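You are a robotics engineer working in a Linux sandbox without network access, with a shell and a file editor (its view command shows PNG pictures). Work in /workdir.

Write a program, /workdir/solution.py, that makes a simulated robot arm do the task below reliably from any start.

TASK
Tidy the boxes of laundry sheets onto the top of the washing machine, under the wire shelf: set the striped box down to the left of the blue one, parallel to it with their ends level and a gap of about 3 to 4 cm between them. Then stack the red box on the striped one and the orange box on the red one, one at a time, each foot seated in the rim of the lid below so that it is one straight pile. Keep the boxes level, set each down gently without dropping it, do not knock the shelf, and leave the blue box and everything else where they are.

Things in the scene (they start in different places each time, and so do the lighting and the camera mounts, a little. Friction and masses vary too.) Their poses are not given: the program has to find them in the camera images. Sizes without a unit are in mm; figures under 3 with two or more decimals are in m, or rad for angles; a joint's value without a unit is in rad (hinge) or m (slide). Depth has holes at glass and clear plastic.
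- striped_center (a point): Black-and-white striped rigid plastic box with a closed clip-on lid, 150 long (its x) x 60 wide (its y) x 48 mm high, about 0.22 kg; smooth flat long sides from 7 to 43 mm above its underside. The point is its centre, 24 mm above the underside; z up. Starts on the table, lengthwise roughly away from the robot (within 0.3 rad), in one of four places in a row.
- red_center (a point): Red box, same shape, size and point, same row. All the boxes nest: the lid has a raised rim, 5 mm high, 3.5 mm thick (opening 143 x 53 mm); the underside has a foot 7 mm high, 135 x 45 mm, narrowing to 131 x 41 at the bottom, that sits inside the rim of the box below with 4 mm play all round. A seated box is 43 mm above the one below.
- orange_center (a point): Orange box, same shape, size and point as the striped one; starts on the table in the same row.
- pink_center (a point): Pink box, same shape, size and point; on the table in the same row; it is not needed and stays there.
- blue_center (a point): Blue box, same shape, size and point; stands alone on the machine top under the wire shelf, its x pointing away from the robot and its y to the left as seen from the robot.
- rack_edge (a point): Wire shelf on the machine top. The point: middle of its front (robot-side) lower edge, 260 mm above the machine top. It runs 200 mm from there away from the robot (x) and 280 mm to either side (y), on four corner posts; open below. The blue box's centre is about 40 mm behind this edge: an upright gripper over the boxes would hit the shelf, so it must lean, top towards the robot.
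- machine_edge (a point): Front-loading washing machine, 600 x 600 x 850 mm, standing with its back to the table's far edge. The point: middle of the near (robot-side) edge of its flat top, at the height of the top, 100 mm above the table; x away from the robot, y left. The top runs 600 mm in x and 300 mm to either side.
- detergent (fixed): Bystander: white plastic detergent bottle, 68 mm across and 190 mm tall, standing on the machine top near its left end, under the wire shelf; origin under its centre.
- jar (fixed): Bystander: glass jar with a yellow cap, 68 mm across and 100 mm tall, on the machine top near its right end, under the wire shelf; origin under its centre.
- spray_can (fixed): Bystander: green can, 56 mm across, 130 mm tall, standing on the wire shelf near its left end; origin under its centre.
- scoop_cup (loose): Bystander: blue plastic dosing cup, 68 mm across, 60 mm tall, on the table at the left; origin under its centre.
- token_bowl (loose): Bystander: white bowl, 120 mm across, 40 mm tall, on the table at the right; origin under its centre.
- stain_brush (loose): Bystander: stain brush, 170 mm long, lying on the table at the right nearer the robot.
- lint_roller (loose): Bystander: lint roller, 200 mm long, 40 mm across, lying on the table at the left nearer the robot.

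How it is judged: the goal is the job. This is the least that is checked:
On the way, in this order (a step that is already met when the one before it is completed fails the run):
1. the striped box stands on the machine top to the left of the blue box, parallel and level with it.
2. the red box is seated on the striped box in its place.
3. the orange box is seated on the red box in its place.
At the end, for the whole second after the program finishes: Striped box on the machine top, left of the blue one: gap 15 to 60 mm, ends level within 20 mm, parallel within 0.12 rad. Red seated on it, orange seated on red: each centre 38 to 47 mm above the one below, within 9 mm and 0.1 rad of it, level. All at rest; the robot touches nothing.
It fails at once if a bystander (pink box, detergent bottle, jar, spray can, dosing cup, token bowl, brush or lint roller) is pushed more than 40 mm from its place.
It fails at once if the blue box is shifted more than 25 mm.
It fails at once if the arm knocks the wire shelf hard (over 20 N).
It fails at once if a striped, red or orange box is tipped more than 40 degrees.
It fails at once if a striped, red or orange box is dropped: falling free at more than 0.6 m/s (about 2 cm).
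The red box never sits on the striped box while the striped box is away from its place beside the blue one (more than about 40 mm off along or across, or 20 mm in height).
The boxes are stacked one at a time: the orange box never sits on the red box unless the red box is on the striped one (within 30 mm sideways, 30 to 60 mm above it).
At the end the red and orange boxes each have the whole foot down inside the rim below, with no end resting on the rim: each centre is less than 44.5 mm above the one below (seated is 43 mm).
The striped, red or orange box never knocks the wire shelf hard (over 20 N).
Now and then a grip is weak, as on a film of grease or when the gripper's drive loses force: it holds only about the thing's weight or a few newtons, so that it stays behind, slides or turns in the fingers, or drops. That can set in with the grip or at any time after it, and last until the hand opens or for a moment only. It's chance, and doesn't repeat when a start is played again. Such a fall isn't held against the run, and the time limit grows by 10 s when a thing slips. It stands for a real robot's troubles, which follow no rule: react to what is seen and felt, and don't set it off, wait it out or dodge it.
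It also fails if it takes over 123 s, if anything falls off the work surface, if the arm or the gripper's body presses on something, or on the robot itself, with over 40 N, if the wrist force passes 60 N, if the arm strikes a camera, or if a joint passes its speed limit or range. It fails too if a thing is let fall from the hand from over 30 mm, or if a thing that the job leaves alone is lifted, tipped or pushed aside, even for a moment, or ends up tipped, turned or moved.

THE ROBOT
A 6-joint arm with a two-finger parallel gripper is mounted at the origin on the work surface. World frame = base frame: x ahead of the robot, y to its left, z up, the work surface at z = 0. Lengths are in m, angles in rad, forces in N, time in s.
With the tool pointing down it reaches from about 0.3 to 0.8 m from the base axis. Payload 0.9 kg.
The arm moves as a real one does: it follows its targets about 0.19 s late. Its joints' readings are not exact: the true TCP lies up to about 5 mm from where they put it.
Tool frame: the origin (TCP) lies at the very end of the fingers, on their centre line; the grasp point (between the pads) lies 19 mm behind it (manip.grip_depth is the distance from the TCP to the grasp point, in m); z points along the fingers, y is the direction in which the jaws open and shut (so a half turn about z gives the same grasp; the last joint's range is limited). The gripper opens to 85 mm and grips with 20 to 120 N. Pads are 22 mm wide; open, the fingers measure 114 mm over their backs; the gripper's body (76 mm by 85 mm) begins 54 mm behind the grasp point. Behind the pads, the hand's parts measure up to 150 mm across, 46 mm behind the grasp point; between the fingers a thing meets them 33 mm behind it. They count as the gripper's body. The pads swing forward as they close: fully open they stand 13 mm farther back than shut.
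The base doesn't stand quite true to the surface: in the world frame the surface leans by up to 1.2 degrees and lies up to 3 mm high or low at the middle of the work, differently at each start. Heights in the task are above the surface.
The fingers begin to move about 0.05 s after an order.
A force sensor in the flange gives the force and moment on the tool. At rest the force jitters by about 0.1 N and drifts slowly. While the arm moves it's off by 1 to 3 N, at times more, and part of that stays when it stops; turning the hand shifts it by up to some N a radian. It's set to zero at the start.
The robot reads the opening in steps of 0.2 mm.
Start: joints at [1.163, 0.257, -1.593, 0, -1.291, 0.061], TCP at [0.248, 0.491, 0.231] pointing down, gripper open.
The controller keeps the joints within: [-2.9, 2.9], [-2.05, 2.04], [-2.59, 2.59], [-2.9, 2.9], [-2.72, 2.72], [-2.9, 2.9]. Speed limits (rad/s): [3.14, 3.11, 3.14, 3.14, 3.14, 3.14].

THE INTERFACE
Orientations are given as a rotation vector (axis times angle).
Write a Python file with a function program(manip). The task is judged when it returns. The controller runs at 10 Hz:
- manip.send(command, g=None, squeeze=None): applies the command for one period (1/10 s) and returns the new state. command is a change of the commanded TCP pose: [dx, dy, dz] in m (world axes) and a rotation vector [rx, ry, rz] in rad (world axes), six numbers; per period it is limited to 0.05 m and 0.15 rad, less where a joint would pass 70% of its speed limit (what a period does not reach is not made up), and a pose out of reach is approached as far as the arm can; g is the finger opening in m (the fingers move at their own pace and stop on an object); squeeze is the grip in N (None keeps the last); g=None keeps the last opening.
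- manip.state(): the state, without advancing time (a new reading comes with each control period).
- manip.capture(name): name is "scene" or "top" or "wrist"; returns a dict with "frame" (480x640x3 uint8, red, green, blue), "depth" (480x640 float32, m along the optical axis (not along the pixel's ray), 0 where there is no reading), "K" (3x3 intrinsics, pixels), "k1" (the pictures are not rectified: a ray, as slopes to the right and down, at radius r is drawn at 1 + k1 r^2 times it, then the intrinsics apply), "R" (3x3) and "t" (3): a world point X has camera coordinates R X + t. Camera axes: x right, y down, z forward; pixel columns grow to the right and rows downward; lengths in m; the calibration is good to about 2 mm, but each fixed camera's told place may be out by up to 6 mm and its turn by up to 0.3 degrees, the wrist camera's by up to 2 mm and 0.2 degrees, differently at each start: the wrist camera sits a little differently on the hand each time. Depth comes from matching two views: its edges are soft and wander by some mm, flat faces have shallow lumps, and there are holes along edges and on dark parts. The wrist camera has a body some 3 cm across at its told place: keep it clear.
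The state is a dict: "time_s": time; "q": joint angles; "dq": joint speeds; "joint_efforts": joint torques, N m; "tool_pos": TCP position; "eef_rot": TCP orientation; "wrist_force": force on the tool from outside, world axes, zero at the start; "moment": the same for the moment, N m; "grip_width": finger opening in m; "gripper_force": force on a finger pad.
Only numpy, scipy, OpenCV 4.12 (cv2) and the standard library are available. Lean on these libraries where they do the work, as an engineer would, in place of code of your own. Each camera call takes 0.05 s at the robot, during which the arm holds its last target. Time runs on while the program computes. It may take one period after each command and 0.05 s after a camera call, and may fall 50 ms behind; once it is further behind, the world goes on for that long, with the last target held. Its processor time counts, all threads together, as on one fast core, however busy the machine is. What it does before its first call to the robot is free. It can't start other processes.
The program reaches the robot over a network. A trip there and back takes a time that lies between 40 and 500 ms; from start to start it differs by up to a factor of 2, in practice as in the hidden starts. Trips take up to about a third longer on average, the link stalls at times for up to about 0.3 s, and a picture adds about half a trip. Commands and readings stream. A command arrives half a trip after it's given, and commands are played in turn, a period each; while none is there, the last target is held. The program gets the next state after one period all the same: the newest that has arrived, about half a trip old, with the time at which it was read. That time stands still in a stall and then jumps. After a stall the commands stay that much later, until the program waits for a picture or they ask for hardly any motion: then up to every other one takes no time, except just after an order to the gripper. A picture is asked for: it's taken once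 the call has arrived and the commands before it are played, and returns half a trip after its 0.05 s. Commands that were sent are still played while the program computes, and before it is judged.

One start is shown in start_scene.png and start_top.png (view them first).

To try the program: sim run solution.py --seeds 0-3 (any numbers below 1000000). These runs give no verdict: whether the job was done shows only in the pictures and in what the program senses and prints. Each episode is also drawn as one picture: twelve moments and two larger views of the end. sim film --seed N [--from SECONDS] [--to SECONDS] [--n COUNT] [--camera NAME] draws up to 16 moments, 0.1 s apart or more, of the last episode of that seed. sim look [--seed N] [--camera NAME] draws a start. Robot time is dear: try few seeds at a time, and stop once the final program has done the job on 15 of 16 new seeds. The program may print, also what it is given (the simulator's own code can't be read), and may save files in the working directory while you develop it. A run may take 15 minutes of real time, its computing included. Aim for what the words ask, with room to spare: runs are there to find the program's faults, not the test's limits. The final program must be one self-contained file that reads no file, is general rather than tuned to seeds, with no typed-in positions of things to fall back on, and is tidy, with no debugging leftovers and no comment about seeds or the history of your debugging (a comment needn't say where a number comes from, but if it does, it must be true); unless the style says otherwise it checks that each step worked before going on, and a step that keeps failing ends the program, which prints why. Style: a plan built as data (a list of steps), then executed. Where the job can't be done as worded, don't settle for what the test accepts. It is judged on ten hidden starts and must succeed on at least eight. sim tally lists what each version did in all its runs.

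View /workdir/start_scene.png

View /workdir/start_top.png

```bash
cd /workdir; ls -la; sim --help; sim run --help; sim film --help; sim look --help; nproc; python3 -V
```

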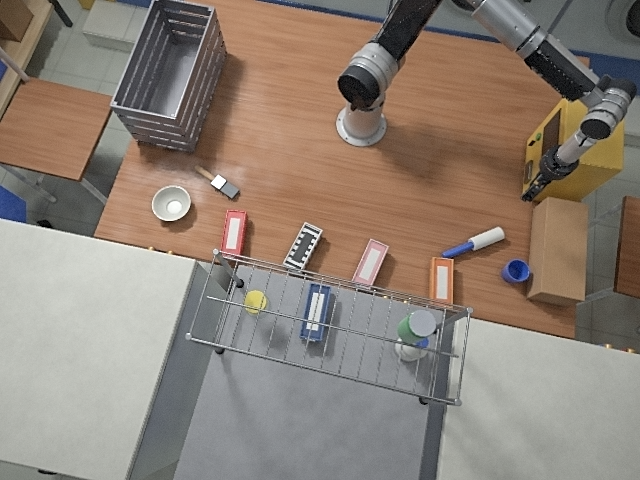

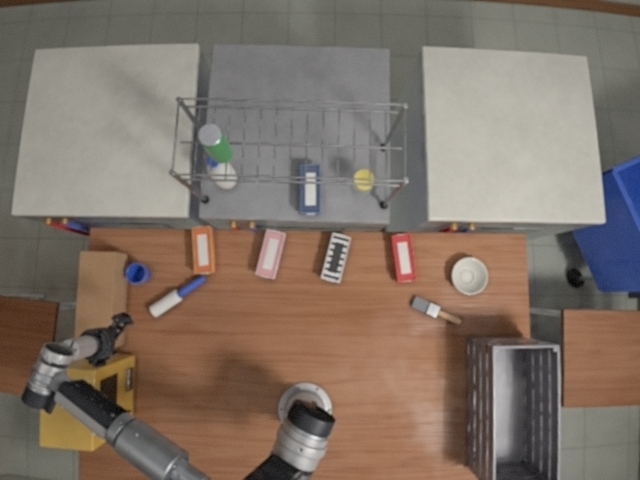

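```text
total 832
drwxr-xr-x  3 agent agent   4096 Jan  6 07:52 .
drwxr-xr-x 23 root  root    4096 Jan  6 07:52 ..
drwxr-xr-x  2 agent agent   4096 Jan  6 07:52 pics
-rw-r--r--  1 agent agent 467352 Jan  1  1970 start_scene.png
-rw-r--r--  1 agent agent 367628 Jan  1  1970 start_top.png
usage: sim [-h] {run,look,film,tally} ...

positional arguments:
  {run,look,film,tally}

options:
  -h, --help            show this help message and exit
usage: sim run [-h] [--seeds SEEDS] [--film] program

positional arguments:
  program

options:
  -h, --help     show this help message and exit
  --seeds SEEDS
  --film
usage: sim film [-h] [--seed SEED] [--from START] [--to STOP] [--n N]
                [--camera CAMERA]

options:
  -h, --help       show this help message and exit
  --seed SEED
  --from START
  --to STOP
  --n N
  --camera CAMERA
usage: sim look [-h] [--seed SEED] [--camera CAMERA]

options:
  -h, --help       show this help message and exit
  --seed SEED
  --camera CAMERA
4
Python 3.13.15
```

```bash
cd /workdir; mkdir -p d; cat > cap.py <<'E'
import numpy as np, pickle, time
def program(manip):
    out={}
    s=manip.state(); print(s, manip.grip_depth, [a for a in dir(manip) if not a.startswith('__')])
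    for n in ['scene','top','wrist']:
        c=manip.capture(n); out[n]=c
        print(n,c['K'],c['k1'],c['R'],-c['R'].T@c['t'], manip.state()['time_s'], c.keys())
    out['s']=s
    for i in range(6):
        s=manip.send([0,0,0.01,0,0,0]); print(s['time_s'],s['tool_pos'],s['q'])
    for i in range(8):
        s=manip.send([0,0,0,0,0,0]); print(s['time_s'],s['tool_pos'],s['q'])
    pickle.dump(out,open('d/c%d.pkl'%int(time.time()*1000%1e8),'wb'))
E
sim run cap.py --seeds 0-2; ls d pics; python3 -c "import matplotlib; print(1)"
```

```text
seed 0: ran (4.14 s)
  peaks (forces smoothed over 0.04 s; joint_speed as a share of its limit): {'wrist_N': 0.51, 'joint_speed': 0.07}
  printed:
    {'time_s': 0.0, 'q': array([ 1.16257431e+00,  2.57648615e-01, -1.59390046e+00,  7.98972579e-05,
           -1.29109885e+00,  6.05288063e-02]), 'dq': array([ 0.00059244, -0.00011971, -0.00055406, -0.00070933, -0.00017629,
           -0.00027498]), 'joint_efforts': array([-4.95465805e-02, -2.08675153e+01,  1.67106044e+01, -5.98612296e-01,
           -1.17987524e-02,  8.36570264e-03]), 'tool_pos': array([0.24837302, 0.49042349, 0.23077046]), 'eef_rot': array([ 2.67615920e+00,  1.64449468e+00, -1.42618685e-03]), 'wrist_force': array([0., 0., 0.]), 'moment': array([-9.09699287e-05, -1.27997596e-03,  7.74270770e-04]), 'gripper_force': 0.0, 'grip_width': 0.08543200000000001} 0.0187 ['IKError', 'capture', 'grip_depth', 'send', 'state']
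    scene [[452.52889083   0.         322.74315751]
     [  0.         452.52889083 245.42516875]
     [  0.           0.           1.        ]] 0.040053231143686314 [[-0.12737668  0.99171959  0.01635347]
     [ 0.9445333   0.12631505 -0.30315237]
     [-0.30270783 -0.02316814 -0.95280177]] [0.8905139  0.01711194 1.39747141] 0.2667 dict_keys(['frame', 'depth', 'K', 'k1', 'R', 't'])
    top [[407.62632119   0.         313.99428096]
     [  0.         407.62632119 232.47952025]
     [  0.           0.           1.        ]] -0.09177684935724412 [[-0.00733465 -0.9999313  -0.00914329]
     [-0.99215342  0.00841824 -0.12474266]
     [ 0.12481106  0.00815661 -0.992147  ]] [ 0.38826606 -0.03732355  1.35351397] 0.7167 dict_keys(['frame', 'depth', 'K', 'k1', 'R', 't'])
    wrist [[491.21706231   0.         319.44757842]
     [  0.         491.21706231 240.4160167 ]
     [  0.           0.           1.        ]] -0.12452165904644676 [[ 8.92075370e-01 -4.51886250e-01  5.92393465e-04]
     [-4.32356495e-01 -8.53138692e-01  2.91928474e-01]
     [-1.31413070e-01 -2.60678327e-01 -9.56439969e-01]] [0.26167182 0.56671779 0.37353188] 1.1083 dict_keys(['frame', 'depth', 'K', 'k1', 'R', 't'])
    1.25 [0.24846827 0.49064565 0.23100488] [ 1.16259891e+00  2.57662484e-01 -1.59336014e+00  3.68266878e-05
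     -1.29108150e+00  6.06361662e-02]
    1.3583 [0.24847961 0.49065645 0.23103919] [ 1.16256843e+00  2.57634382e-01 -1.59331410e+00  7.27055004e-05
     -1.29109870e+00  6.06268773e-02]
    1.4333 [0.24846236 0.49064616 0.23102067] [ 1.16258478e+00  2.57667319e-01 -1.59331418e+00  8.20877291e-05
     -1.29114866e+00  6.06530314e-02]
    1.5167 [0.24860576 0.49101085 0.23165287] [ 1.16260550e+00  2.57651261e-01 -1.59191204e+00  8.80440927e-05
     -1.29186410e+00  6.06268534e-02]
    1.6417 [0.24849721 0.49077638 0.23803389] [ 1.16261298e+00  2.55050565e-01 -1.58080575e+00  9.58913557e-05
     -1.30859602e+00  6.06023716e-02]
    1.7167 [0.24856182 0.49090233 0.24505785] [ 1.16260231e+00  2.50324256e-01 -1.57091657e+00  8.39829197e-05
     -1.32226150e+00  6.06061869e-02]
    1.8583 [0.24859656 0.49103246 0.2597234 ] [ 1.16262074e+00  2.40869993e-01 -1.54986951e+00  1.15504249e-04
     -1.35080942e+00  6.05805306e-02]
    1.9167 [0.24861323 0.4909758  0.26566057] [ 1.16259961e+00  2.37484536e-01 -1.54086155e+00  2.82825319e-05
     -1.36292487e+00  6.06320807e-02]
    2.0167 [0.24856609 0.49093089 0.27567225] [ 1.16264686e+00  2.32554197e-01 -1.52476672e+00  2.64713234e-05
     -1.38395507e+00  6.06019897e-02]
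    2.1583 [0.24866409 0.49111557 0.28717962] [ 1.16260044e+00  2.27258476e-01 -1.50589477e+00  5.55283477e-05
     -1.40688203e+00  6.05937642e-02]
    2.2583 [0.24853767 0.49089786 0.28982135] [ 1.16265602e+00  2.26175885e-01 -1.50141319e+00  5.24722391e-05
     -1.41318935e+00  6.06197652e-02]
    2.3167 [0.24848095 0.49073875 0.29036129] [ 1.16262922e+00  2.26009295e-01 -1.50043070e+00  6.43853237e-05
     -1.41493544e+00  6.06251848e-02]
    2.4417 [0.24843478 0.49060622 0.29079564] [ 1.16260662e+00  2.26002367e-01 -1.49948833e+00  7.15199505e-05
     -1.41654832e+00  6.06036305e-02]
    2.55 [0.24846687 0.49063976 0.29092532] [ 1.16259608e+00  2.26080557e-01 -1.49911421e+00  3.74723393e-05
     -1.41687242e+00  6.05250651e-02]
seed 1: ran (4.17 s)
  peaks (forces smoothed over 0.04 s; joint_speed as a share of its limit): {'wrist_N': 0.6, 'joint_speed': 0.07}
  printed:
    {'time_s': 0.0, 'q': array([ 1.16261531e+00,  2.57670073e-01, -1.59396486e+00,  4.93454031e-05,
           -1.29109465e+00,  6.06165954e-02]), 'dq': array([-0.00038124,  0.0002235 , -0.0005058 , -0.0001277 ,  0.00132948,
            0.00051195]), 'joint_efforts': array([-3.22189395e-01, -2.04738436e+01,  1.29500814e+01, -6.17533253e-01,
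            4.54885815e-02,  1.94528011e-02]), 'tool_pos': array([0.24835039, 0.49040507, 0.23073142]), 'eef_rot': array([ 2.67613022e+00,  1.64440620e+00, -1.50461804e-03]), 'wrist_force': array([0., 0., 0.]), 'moment': array([0.01483565, 0.00988986, 0.00559024]), 'gripper_force': 0.0, 'grip_width': 0.08543200000000001} 0.0187 ['IKError', 'capture', 'grip_depth', 'send', 'state']
    scene [[452.52889083   0.         322.74315751]
     [  0.         452.52889083 245.42516875]
     [  0.           0.           1.        ]] 0.040053231143686314 [[-0.04347108  0.99904452  0.00450654]
     [ 0.94463859  0.04257129 -0.32533925]
     [-0.32522024 -0.0098858  -0.94558662]] [0.91521349 0.0127338  1.34963998] 0.3167 dict_keys(['frame', 'depth', 'K', 'k1', 'R', 't'])
    top [[407.62632119   0.         313.99428096]
     [  0.         407.62632119 232.47952025]
     [  0.           0.           1.        ]] -0.09177684935724412 [[-2.00630735e-02 -9.99796781e-01 -1.96706813e-03]
     [-9.92834734e-01  2.01551004e-02 -1.17783544e-01]
     [ 1.17799255e-01 -4.10126346e-04 -9.93037344e-01]] [ 0.39304155 -0.01017746  1.37423454] 0.7 dict_keys(['frame', 'depth', 'K', 'k1', 'R', 't'])
    wrist [[491.21706231   0.         319.44757842]
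     [  0.         491.21706231 240.4160167 ]
     [  0.           0.           1.        ]] -0.12452165904644676 [[ 8.92078758e-01 -4.51879514e-01  6.28359163e-04]
     [-4.32275947e-01 -8.52971556e-01  2.92535520e-01]
     [-1.31654836e-01 -2.61236348e-01 -9.56254451e-01]] [0.26159159 0.56654601 0.37320395] 1.1 dict_keys(['frame', 'depth', 'K', 'k1', 'R', 't'])
    1.275 [0.24832074 0.49039996 0.23072664] [ 1.16264548e+00  2.57641122e-01 -1.59400848e+00  7.85200447e-05
     -1.29109212e+00  6.05777483e-02]
    1.3583 [0.24832608 0.49039784 0.23073527] [ 1.16264300e+00  2.57645543e-01 -1.59398508e+00  6.37082035e-05
     -1.29112446e+00  6.05996291e-02]
    1.4667 [0.24834138 0.49041156 0.23074525] [ 1.16260959e+00  2.57655088e-01 -1.59394756e+00  9.65985905e-05
     -1.29111076e+00  6.06315980e-02]
    1.525 [0.24834003 0.49040256 0.23074519] [ 1.16262257e+00  2.57630420e-01 -1.59398132e+00  6.46587169e-05
     -1.29109744e+00  6.05946992e-02]
    1.675 [0.24806331 0.48975195 0.23649958] [ 1.16259714e+00  2.55303565e-01 -1.58393862e+00  9.68722171e-05
     -1.30780626e+00  6.05497997e-02]
    1.775 [0.24836226 0.49046579 0.24550274] [ 1.16263508e+00  2.49345897e-01 -1.57112734e+00  5.68021156e-05
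     -1.32361624e+00  6.06012989e-02]
    1.8583 [0.24842749 0.49062541 0.25331   ] [ 1.16261886e+00  2.44288969e-01 -1.55992953e+00  9.79414953e-05
     -1.33862591e+00  6.05799330e-02]
    1.975 [0.24851528 0.49076312 0.26457781] [ 1.16259139e+00  2.37893081e-01 -1.54275432e+00  6.14840060e-05
     -1.36119376e+00  6.06001341e-02]
    2.0667 [0.24853212 0.49076789 0.27337044] [ 1.16258007e+00  2.33492072e-01 -1.52869678e+00  3.69382450e-05
     -1.37944948e+00  6.06253198e-02]
    2.175 [0.2485805  0.49094023 0.28347726] [ 1.16259446e+00  2.29002029e-01 -1.51190553e+00  8.98864760e-05
     -1.40008846e+00  6.05668541e-02]
    2.25 [0.2486408  0.49104168 0.28788245] [ 1.16258392e+00  2.26916194e-01 -1.50476682e+00  5.92138577e-05
     -1.40851249e+00  6.06204063e-02]
    2.3583 [0.24850376 0.49079382 0.29010874] [ 1.16262382e+00  2.26071548e-01 -1.50090717e+00  7.71579803e-05
     -1.41415725e+00  6.05797119e-02]
    2.4333 [0.24843749 0.49066464 0.29052503] [ 1.16263378e+00  2.26049521e-01 -1.50002165e+00  9.05541364e-05
     -1.41571914e+00  6.06169917e-02]
    2.575 [0.24842102 0.49063932 0.29090944] [ 1.16263518e+00  2.26013457e-01 -1.49922286e+00  1.04660319e-04
     -1.41679736e+00  6.05679159e-02]
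seed 2: ran (3.81 s)
  peaks (forces smoothed over 0.04 s; joint_speed as a share of its limit): {'wrist_N': 0.51, 'joint_speed': 0.07}
  printed:
    {'time_s': 0.0, 'q': array([ 1.16265043e+00,  2.57682239e-01, -1.59392478e+00,  7.58424618e-05,
           -1.29112424e+00,  6.06428182e-02]), 'dq': array([-0.00038411, -0.00029202,  0.00063162,  0.0003707 ,  0.00120373,
           -0.00088292]), 'joint_efforts': array([ 1.68172133e-02, -2.10093557e+01,  1.66842882e+01, -5.93602405e-01,
           -1.79881306e-02, -1.49605313e-02]), 'tool_pos': array([0.24832896, 0.49042383, 0.23074139]), 'eef_rot': array([ 2.67614583e+00,  1.64441869e+00, -1.52971925e-03]), 'wrist_force': array([0., 0., 0.]), 'moment': array([-0.00022774,  0.0021553 ,  0.00162529]), 'gripper_force': 0.0, 'grip_width': 0.08543200000000001} 0.0187 ['IKError', 'capture', 'grip_depth', 'send', 'state']
    scene [[452.52889083   0.         322.74315751]
     [  0.         452.52889083 245.42516875]
     [  0.           0.           1.        ]] 0.040053231143686314 [[-0.14671951  0.98913456  0.00928455]
     [ 0.94182513  0.14255905 -0.30437204]
     [-0.30238851 -0.03591289 -0.95250798]] [0.90446301 0.01965868 1.38160858] 0.2667 dict_keys(['frame', 'depth', 'K', 'k1', 'R', 't'])
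    top [[407.62632119   0.         313.99428096]
     [  0.         407.62632119 232.47952025]
     [  0.           0.           1.        ]] -0.09177684935724412 [[ 0.01444605 -0.99981204  0.01293006]
     [-0.99098295 -0.01603882 -0.1330246 ]
     [ 0.13320698 -0.01089179 -0.99102839]] [ 0.37687655 -0.01383342  1.37636904] 0.5833 dict_keys(['frame', 'depth', 'K', 'k1', 'R', 't'])
    wrist [[491.21706231   0.         319.44757842]
     [  0.         491.21706231 240.4160167 ]
     [  0.           0.           1.        ]] -0.12452165904644676 [[ 8.92074596e-01 -4.51887778e-01  5.92520214e-04]
     [-4.32358726e-01 -8.53139395e-01  2.91923113e-01]
     [-1.31410984e-01 -2.60673374e-01 -9.56441606e-01]] [0.26167424 0.56671991 0.37353305] 0.875 dict_keys(['frame', 'depth', 'K', 'k1', 'R', 't'])
    1.0083 [0.24846284 0.49064753 0.23099907] [ 1.16257663e+00  2.57686837e-01 -1.59333713e+00  9.75267656e-05
     -1.29110741e+00  6.06174270e-02]
    1.1083 [0.24845295 0.49063816 0.23099859] [ 1.16259025e+00  2.57663372e-01 -1.59336788e+00  9.03939276e-05
     -1.29110935e+00  6.05875376e-02]
    1.2083 [0.24858244 0.49100656 0.23150313] [ 1.16264505e+00  2.57640506e-01 -1.59226259e+00  8.12014685e-05
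     -1.29141722e+00  6.05699899e-02]
    1.275 [0.24853632 0.49082544 0.23356945] [ 1.16260371e+00  2.57417039e-01 -1.58790008e+00  5.79190085e-05
     -1.29819546e+00  6.06235377e-02]
    1.3917 [0.24855252 0.49086909 0.24256487] [ 1.16259895e+00  2.52065318e-01 -1.57434565e+00  7.46557732e-05
     -1.31750144e+00  6.05623783e-02]
    1.4833 [0.24862459 0.49102091 0.25198149] [ 1.16258815e+00  2.45663113e-01 -1.56120572e+00  7.44926085e-05
     -1.33538746e+00  6.05922129e-02]
    1.6 [0.24861031 0.49102952 0.26380301] [ 1.16265098e+00  2.38487942e-01 -1.54374923e+00  1.43056866e-05
     -1.35896485e+00  6.05767394e-02]
    1.7 [0.24856887 0.49091706 0.27342299] [ 1.16260143e+00  2.33568005e-01 -1.52848483e+00  8.24793095e-05
     -1.37923161e+00  6.06243052e-02]
    1.8 [0.24860139 0.49095219 0.28284341] [ 1.16260529e+00  2.29320035e-01 -1.51291923e+00  2.27339015e-05
     -1.39876903e+00  6.05882222e-02]
    1.9083 [0.24860654 0.49105091 0.28872477] [ 1.16261838e+00  2.26582185e-01 -1.50331912e+00  1.12423870e-04
     -1.41030681e+00  6.06152844e-02]
    2.0083 [0.24847804 0.49077931 0.29024509] [ 1.16266530e+00  2.26038900e-01 -1.50064970e+00  6.09733686e-05
     -1.41455405e+00  6.06047649e-02]
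    2.1083 [0.24845327 0.49060813 0.29069785] [ 1.16256990e+00  2.26016983e-01 -1.49968337e+00  8.44764284e-05
     -1.41627522e+00  6.06111554e-02]
    2.2083 [0.24844853 0.49061758 0.29088232] [ 1.16261180e+00  2.26050632e-01 -1.49924441e+00  3.55074963e-05
     -1.41680165e+00  6.06128799e-02]
    2.2833 [0.24846456 0.49063957 0.29100004] [ 1.16255998e+00  2.26029649e-01 -1.49900480e+00  1.09327011e-04
     -1.41700174e+00  6.05599106e-02]
seed 0 drawn, picture: /workdir/pics/film_3_0.png
seed 1 drawn, picture: /workdir/pics/film_3_1.png
seed 2 drawn, picture: /workdir/pics/film_3_2.png
3 run
d:
c21999982.pkl
c22000009.pkl
c22000054.pkl

pics:
film_3_0.png
film_3_1.png
film_3_2.png
Traceback (most recent call last):
  File "<string>", line 1, in <module>
    import matplotlib; print(1)
    ^^^^^^^^^^^^^^^^^
ModuleNotFoundError: No module named 'matplotlib'
```

View /workdir/pics/film_3_0.png

```bash
cd /workdir; cat > u.py <<'E'
import numpy as np, cv2, pickle, glob
from scipy.spatial.transform import Rotation as Rot
def cloud(c):
    K=c['K'];v,u=np.mgrid[0:480,0:640]
    x=(u-K[0,2])/K[0,0];y=(v-K[1,2])/K[1,1]
    rd=np.hypot(x,y);r=rd.copy()
    for _ in range(8): r=rd/(1+c['k1']*r*r)
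    s=r/np.maximum(rd,1e-9)
    P=np.stack([x*s,y*s,np.ones_like(x)],-1)*c['depth'][...,None]
    return (P-c['t'])@c['R']
def hm(c,lo,hi):
    z=cloud(c)[...,2]; im=cv2.applyColorMap(np.uint8(np.clip((z-lo)/(hi-lo),0,1)*255),cv2.COLORMAP_TURBO); im[c['depth']==0]=0; return im
E
python3 -c "
from u import *
rows=[]
for f in sorted(glob.glob('d/c*.pkl')):
    d=pickle.load(open(f,'rb'))
    Rt=Rot.from_rotvec(d['s']['eef_rot']).as_matrix();c=d['wrist']
    print(Rt.round(3),Rt.T@(-c['R'].T@c['t']-d['s']['tool_pos']),(Rt.T@c['R'].T).round(4))
d=pickle.load(open(sorted(glob.glob('d/c*.pkl'))[1],'rb'))
cv2.imwrite('a.png',np.vstack([np.hstack([d[n]['frame'][...,::-1],hm(d[n],-.02,.4)]) for n in ['scene','top','wrist']]))
"
```

View /workdir/a.png

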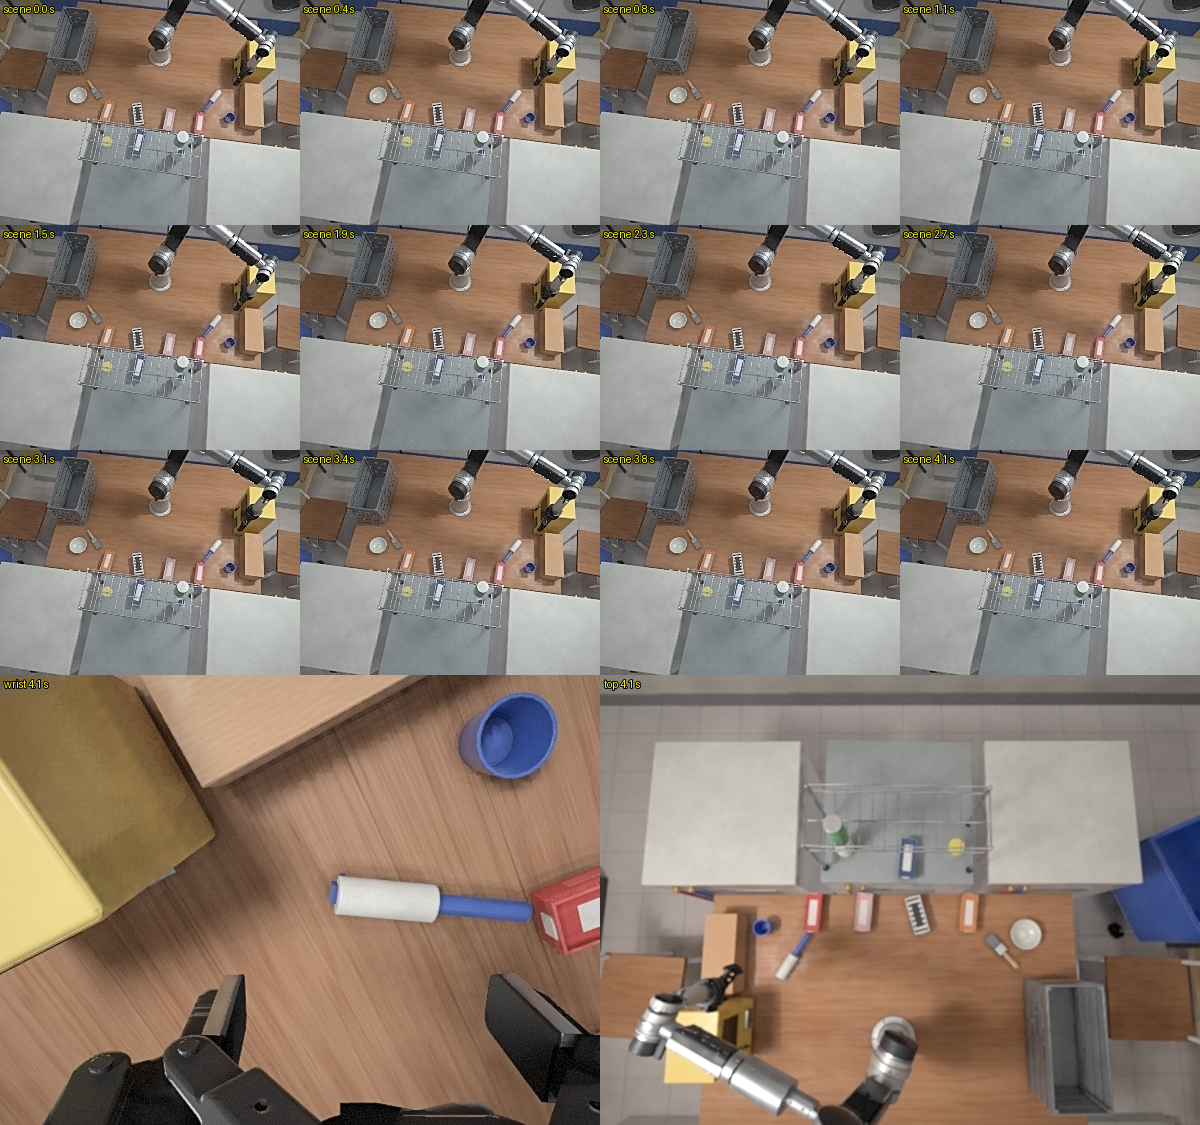

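```text
[[ 0.452  0.892 -0.001]
 [ 0.892 -0.452 -0.001]
 [-0.001 -0.    -1.   ]] [ 0.07393101 -0.02256758 -0.14287602] [[-1.000e-04 -9.568e-01 -2.908e-01]
 [ 1.000e+00 -2.000e-04  5.000e-04]
 [-6.000e-04 -2.908e-01  9.568e-01]]
[[ 0.452  0.892 -0.   ]
 [ 0.892 -0.452 -0.001]
 [-0.001 -0.    -1.   ]] [ 0.07392113 -0.0226068  -0.14283941] [[-1.000e-04 -9.567e-01 -2.909e-01]
 [ 1.000e+00 -3.000e-04  5.000e-04]
 [-6.000e-04 -2.909e-01  9.567e-01]]
[[ 0.452  0.892 -0.   ]
 [ 0.892 -0.452 -0.001]
 [-0.001  0.    -1.   ]] [ 0.07374638 -0.02258684 -0.14255701] [[-1.000e-04 -9.566e-01 -2.914e-01]
 [ 1.000e+00 -2.000e-04  6.000e-04]
 [-6.000e-04 -2.914e-01  9.566e-01]]
```

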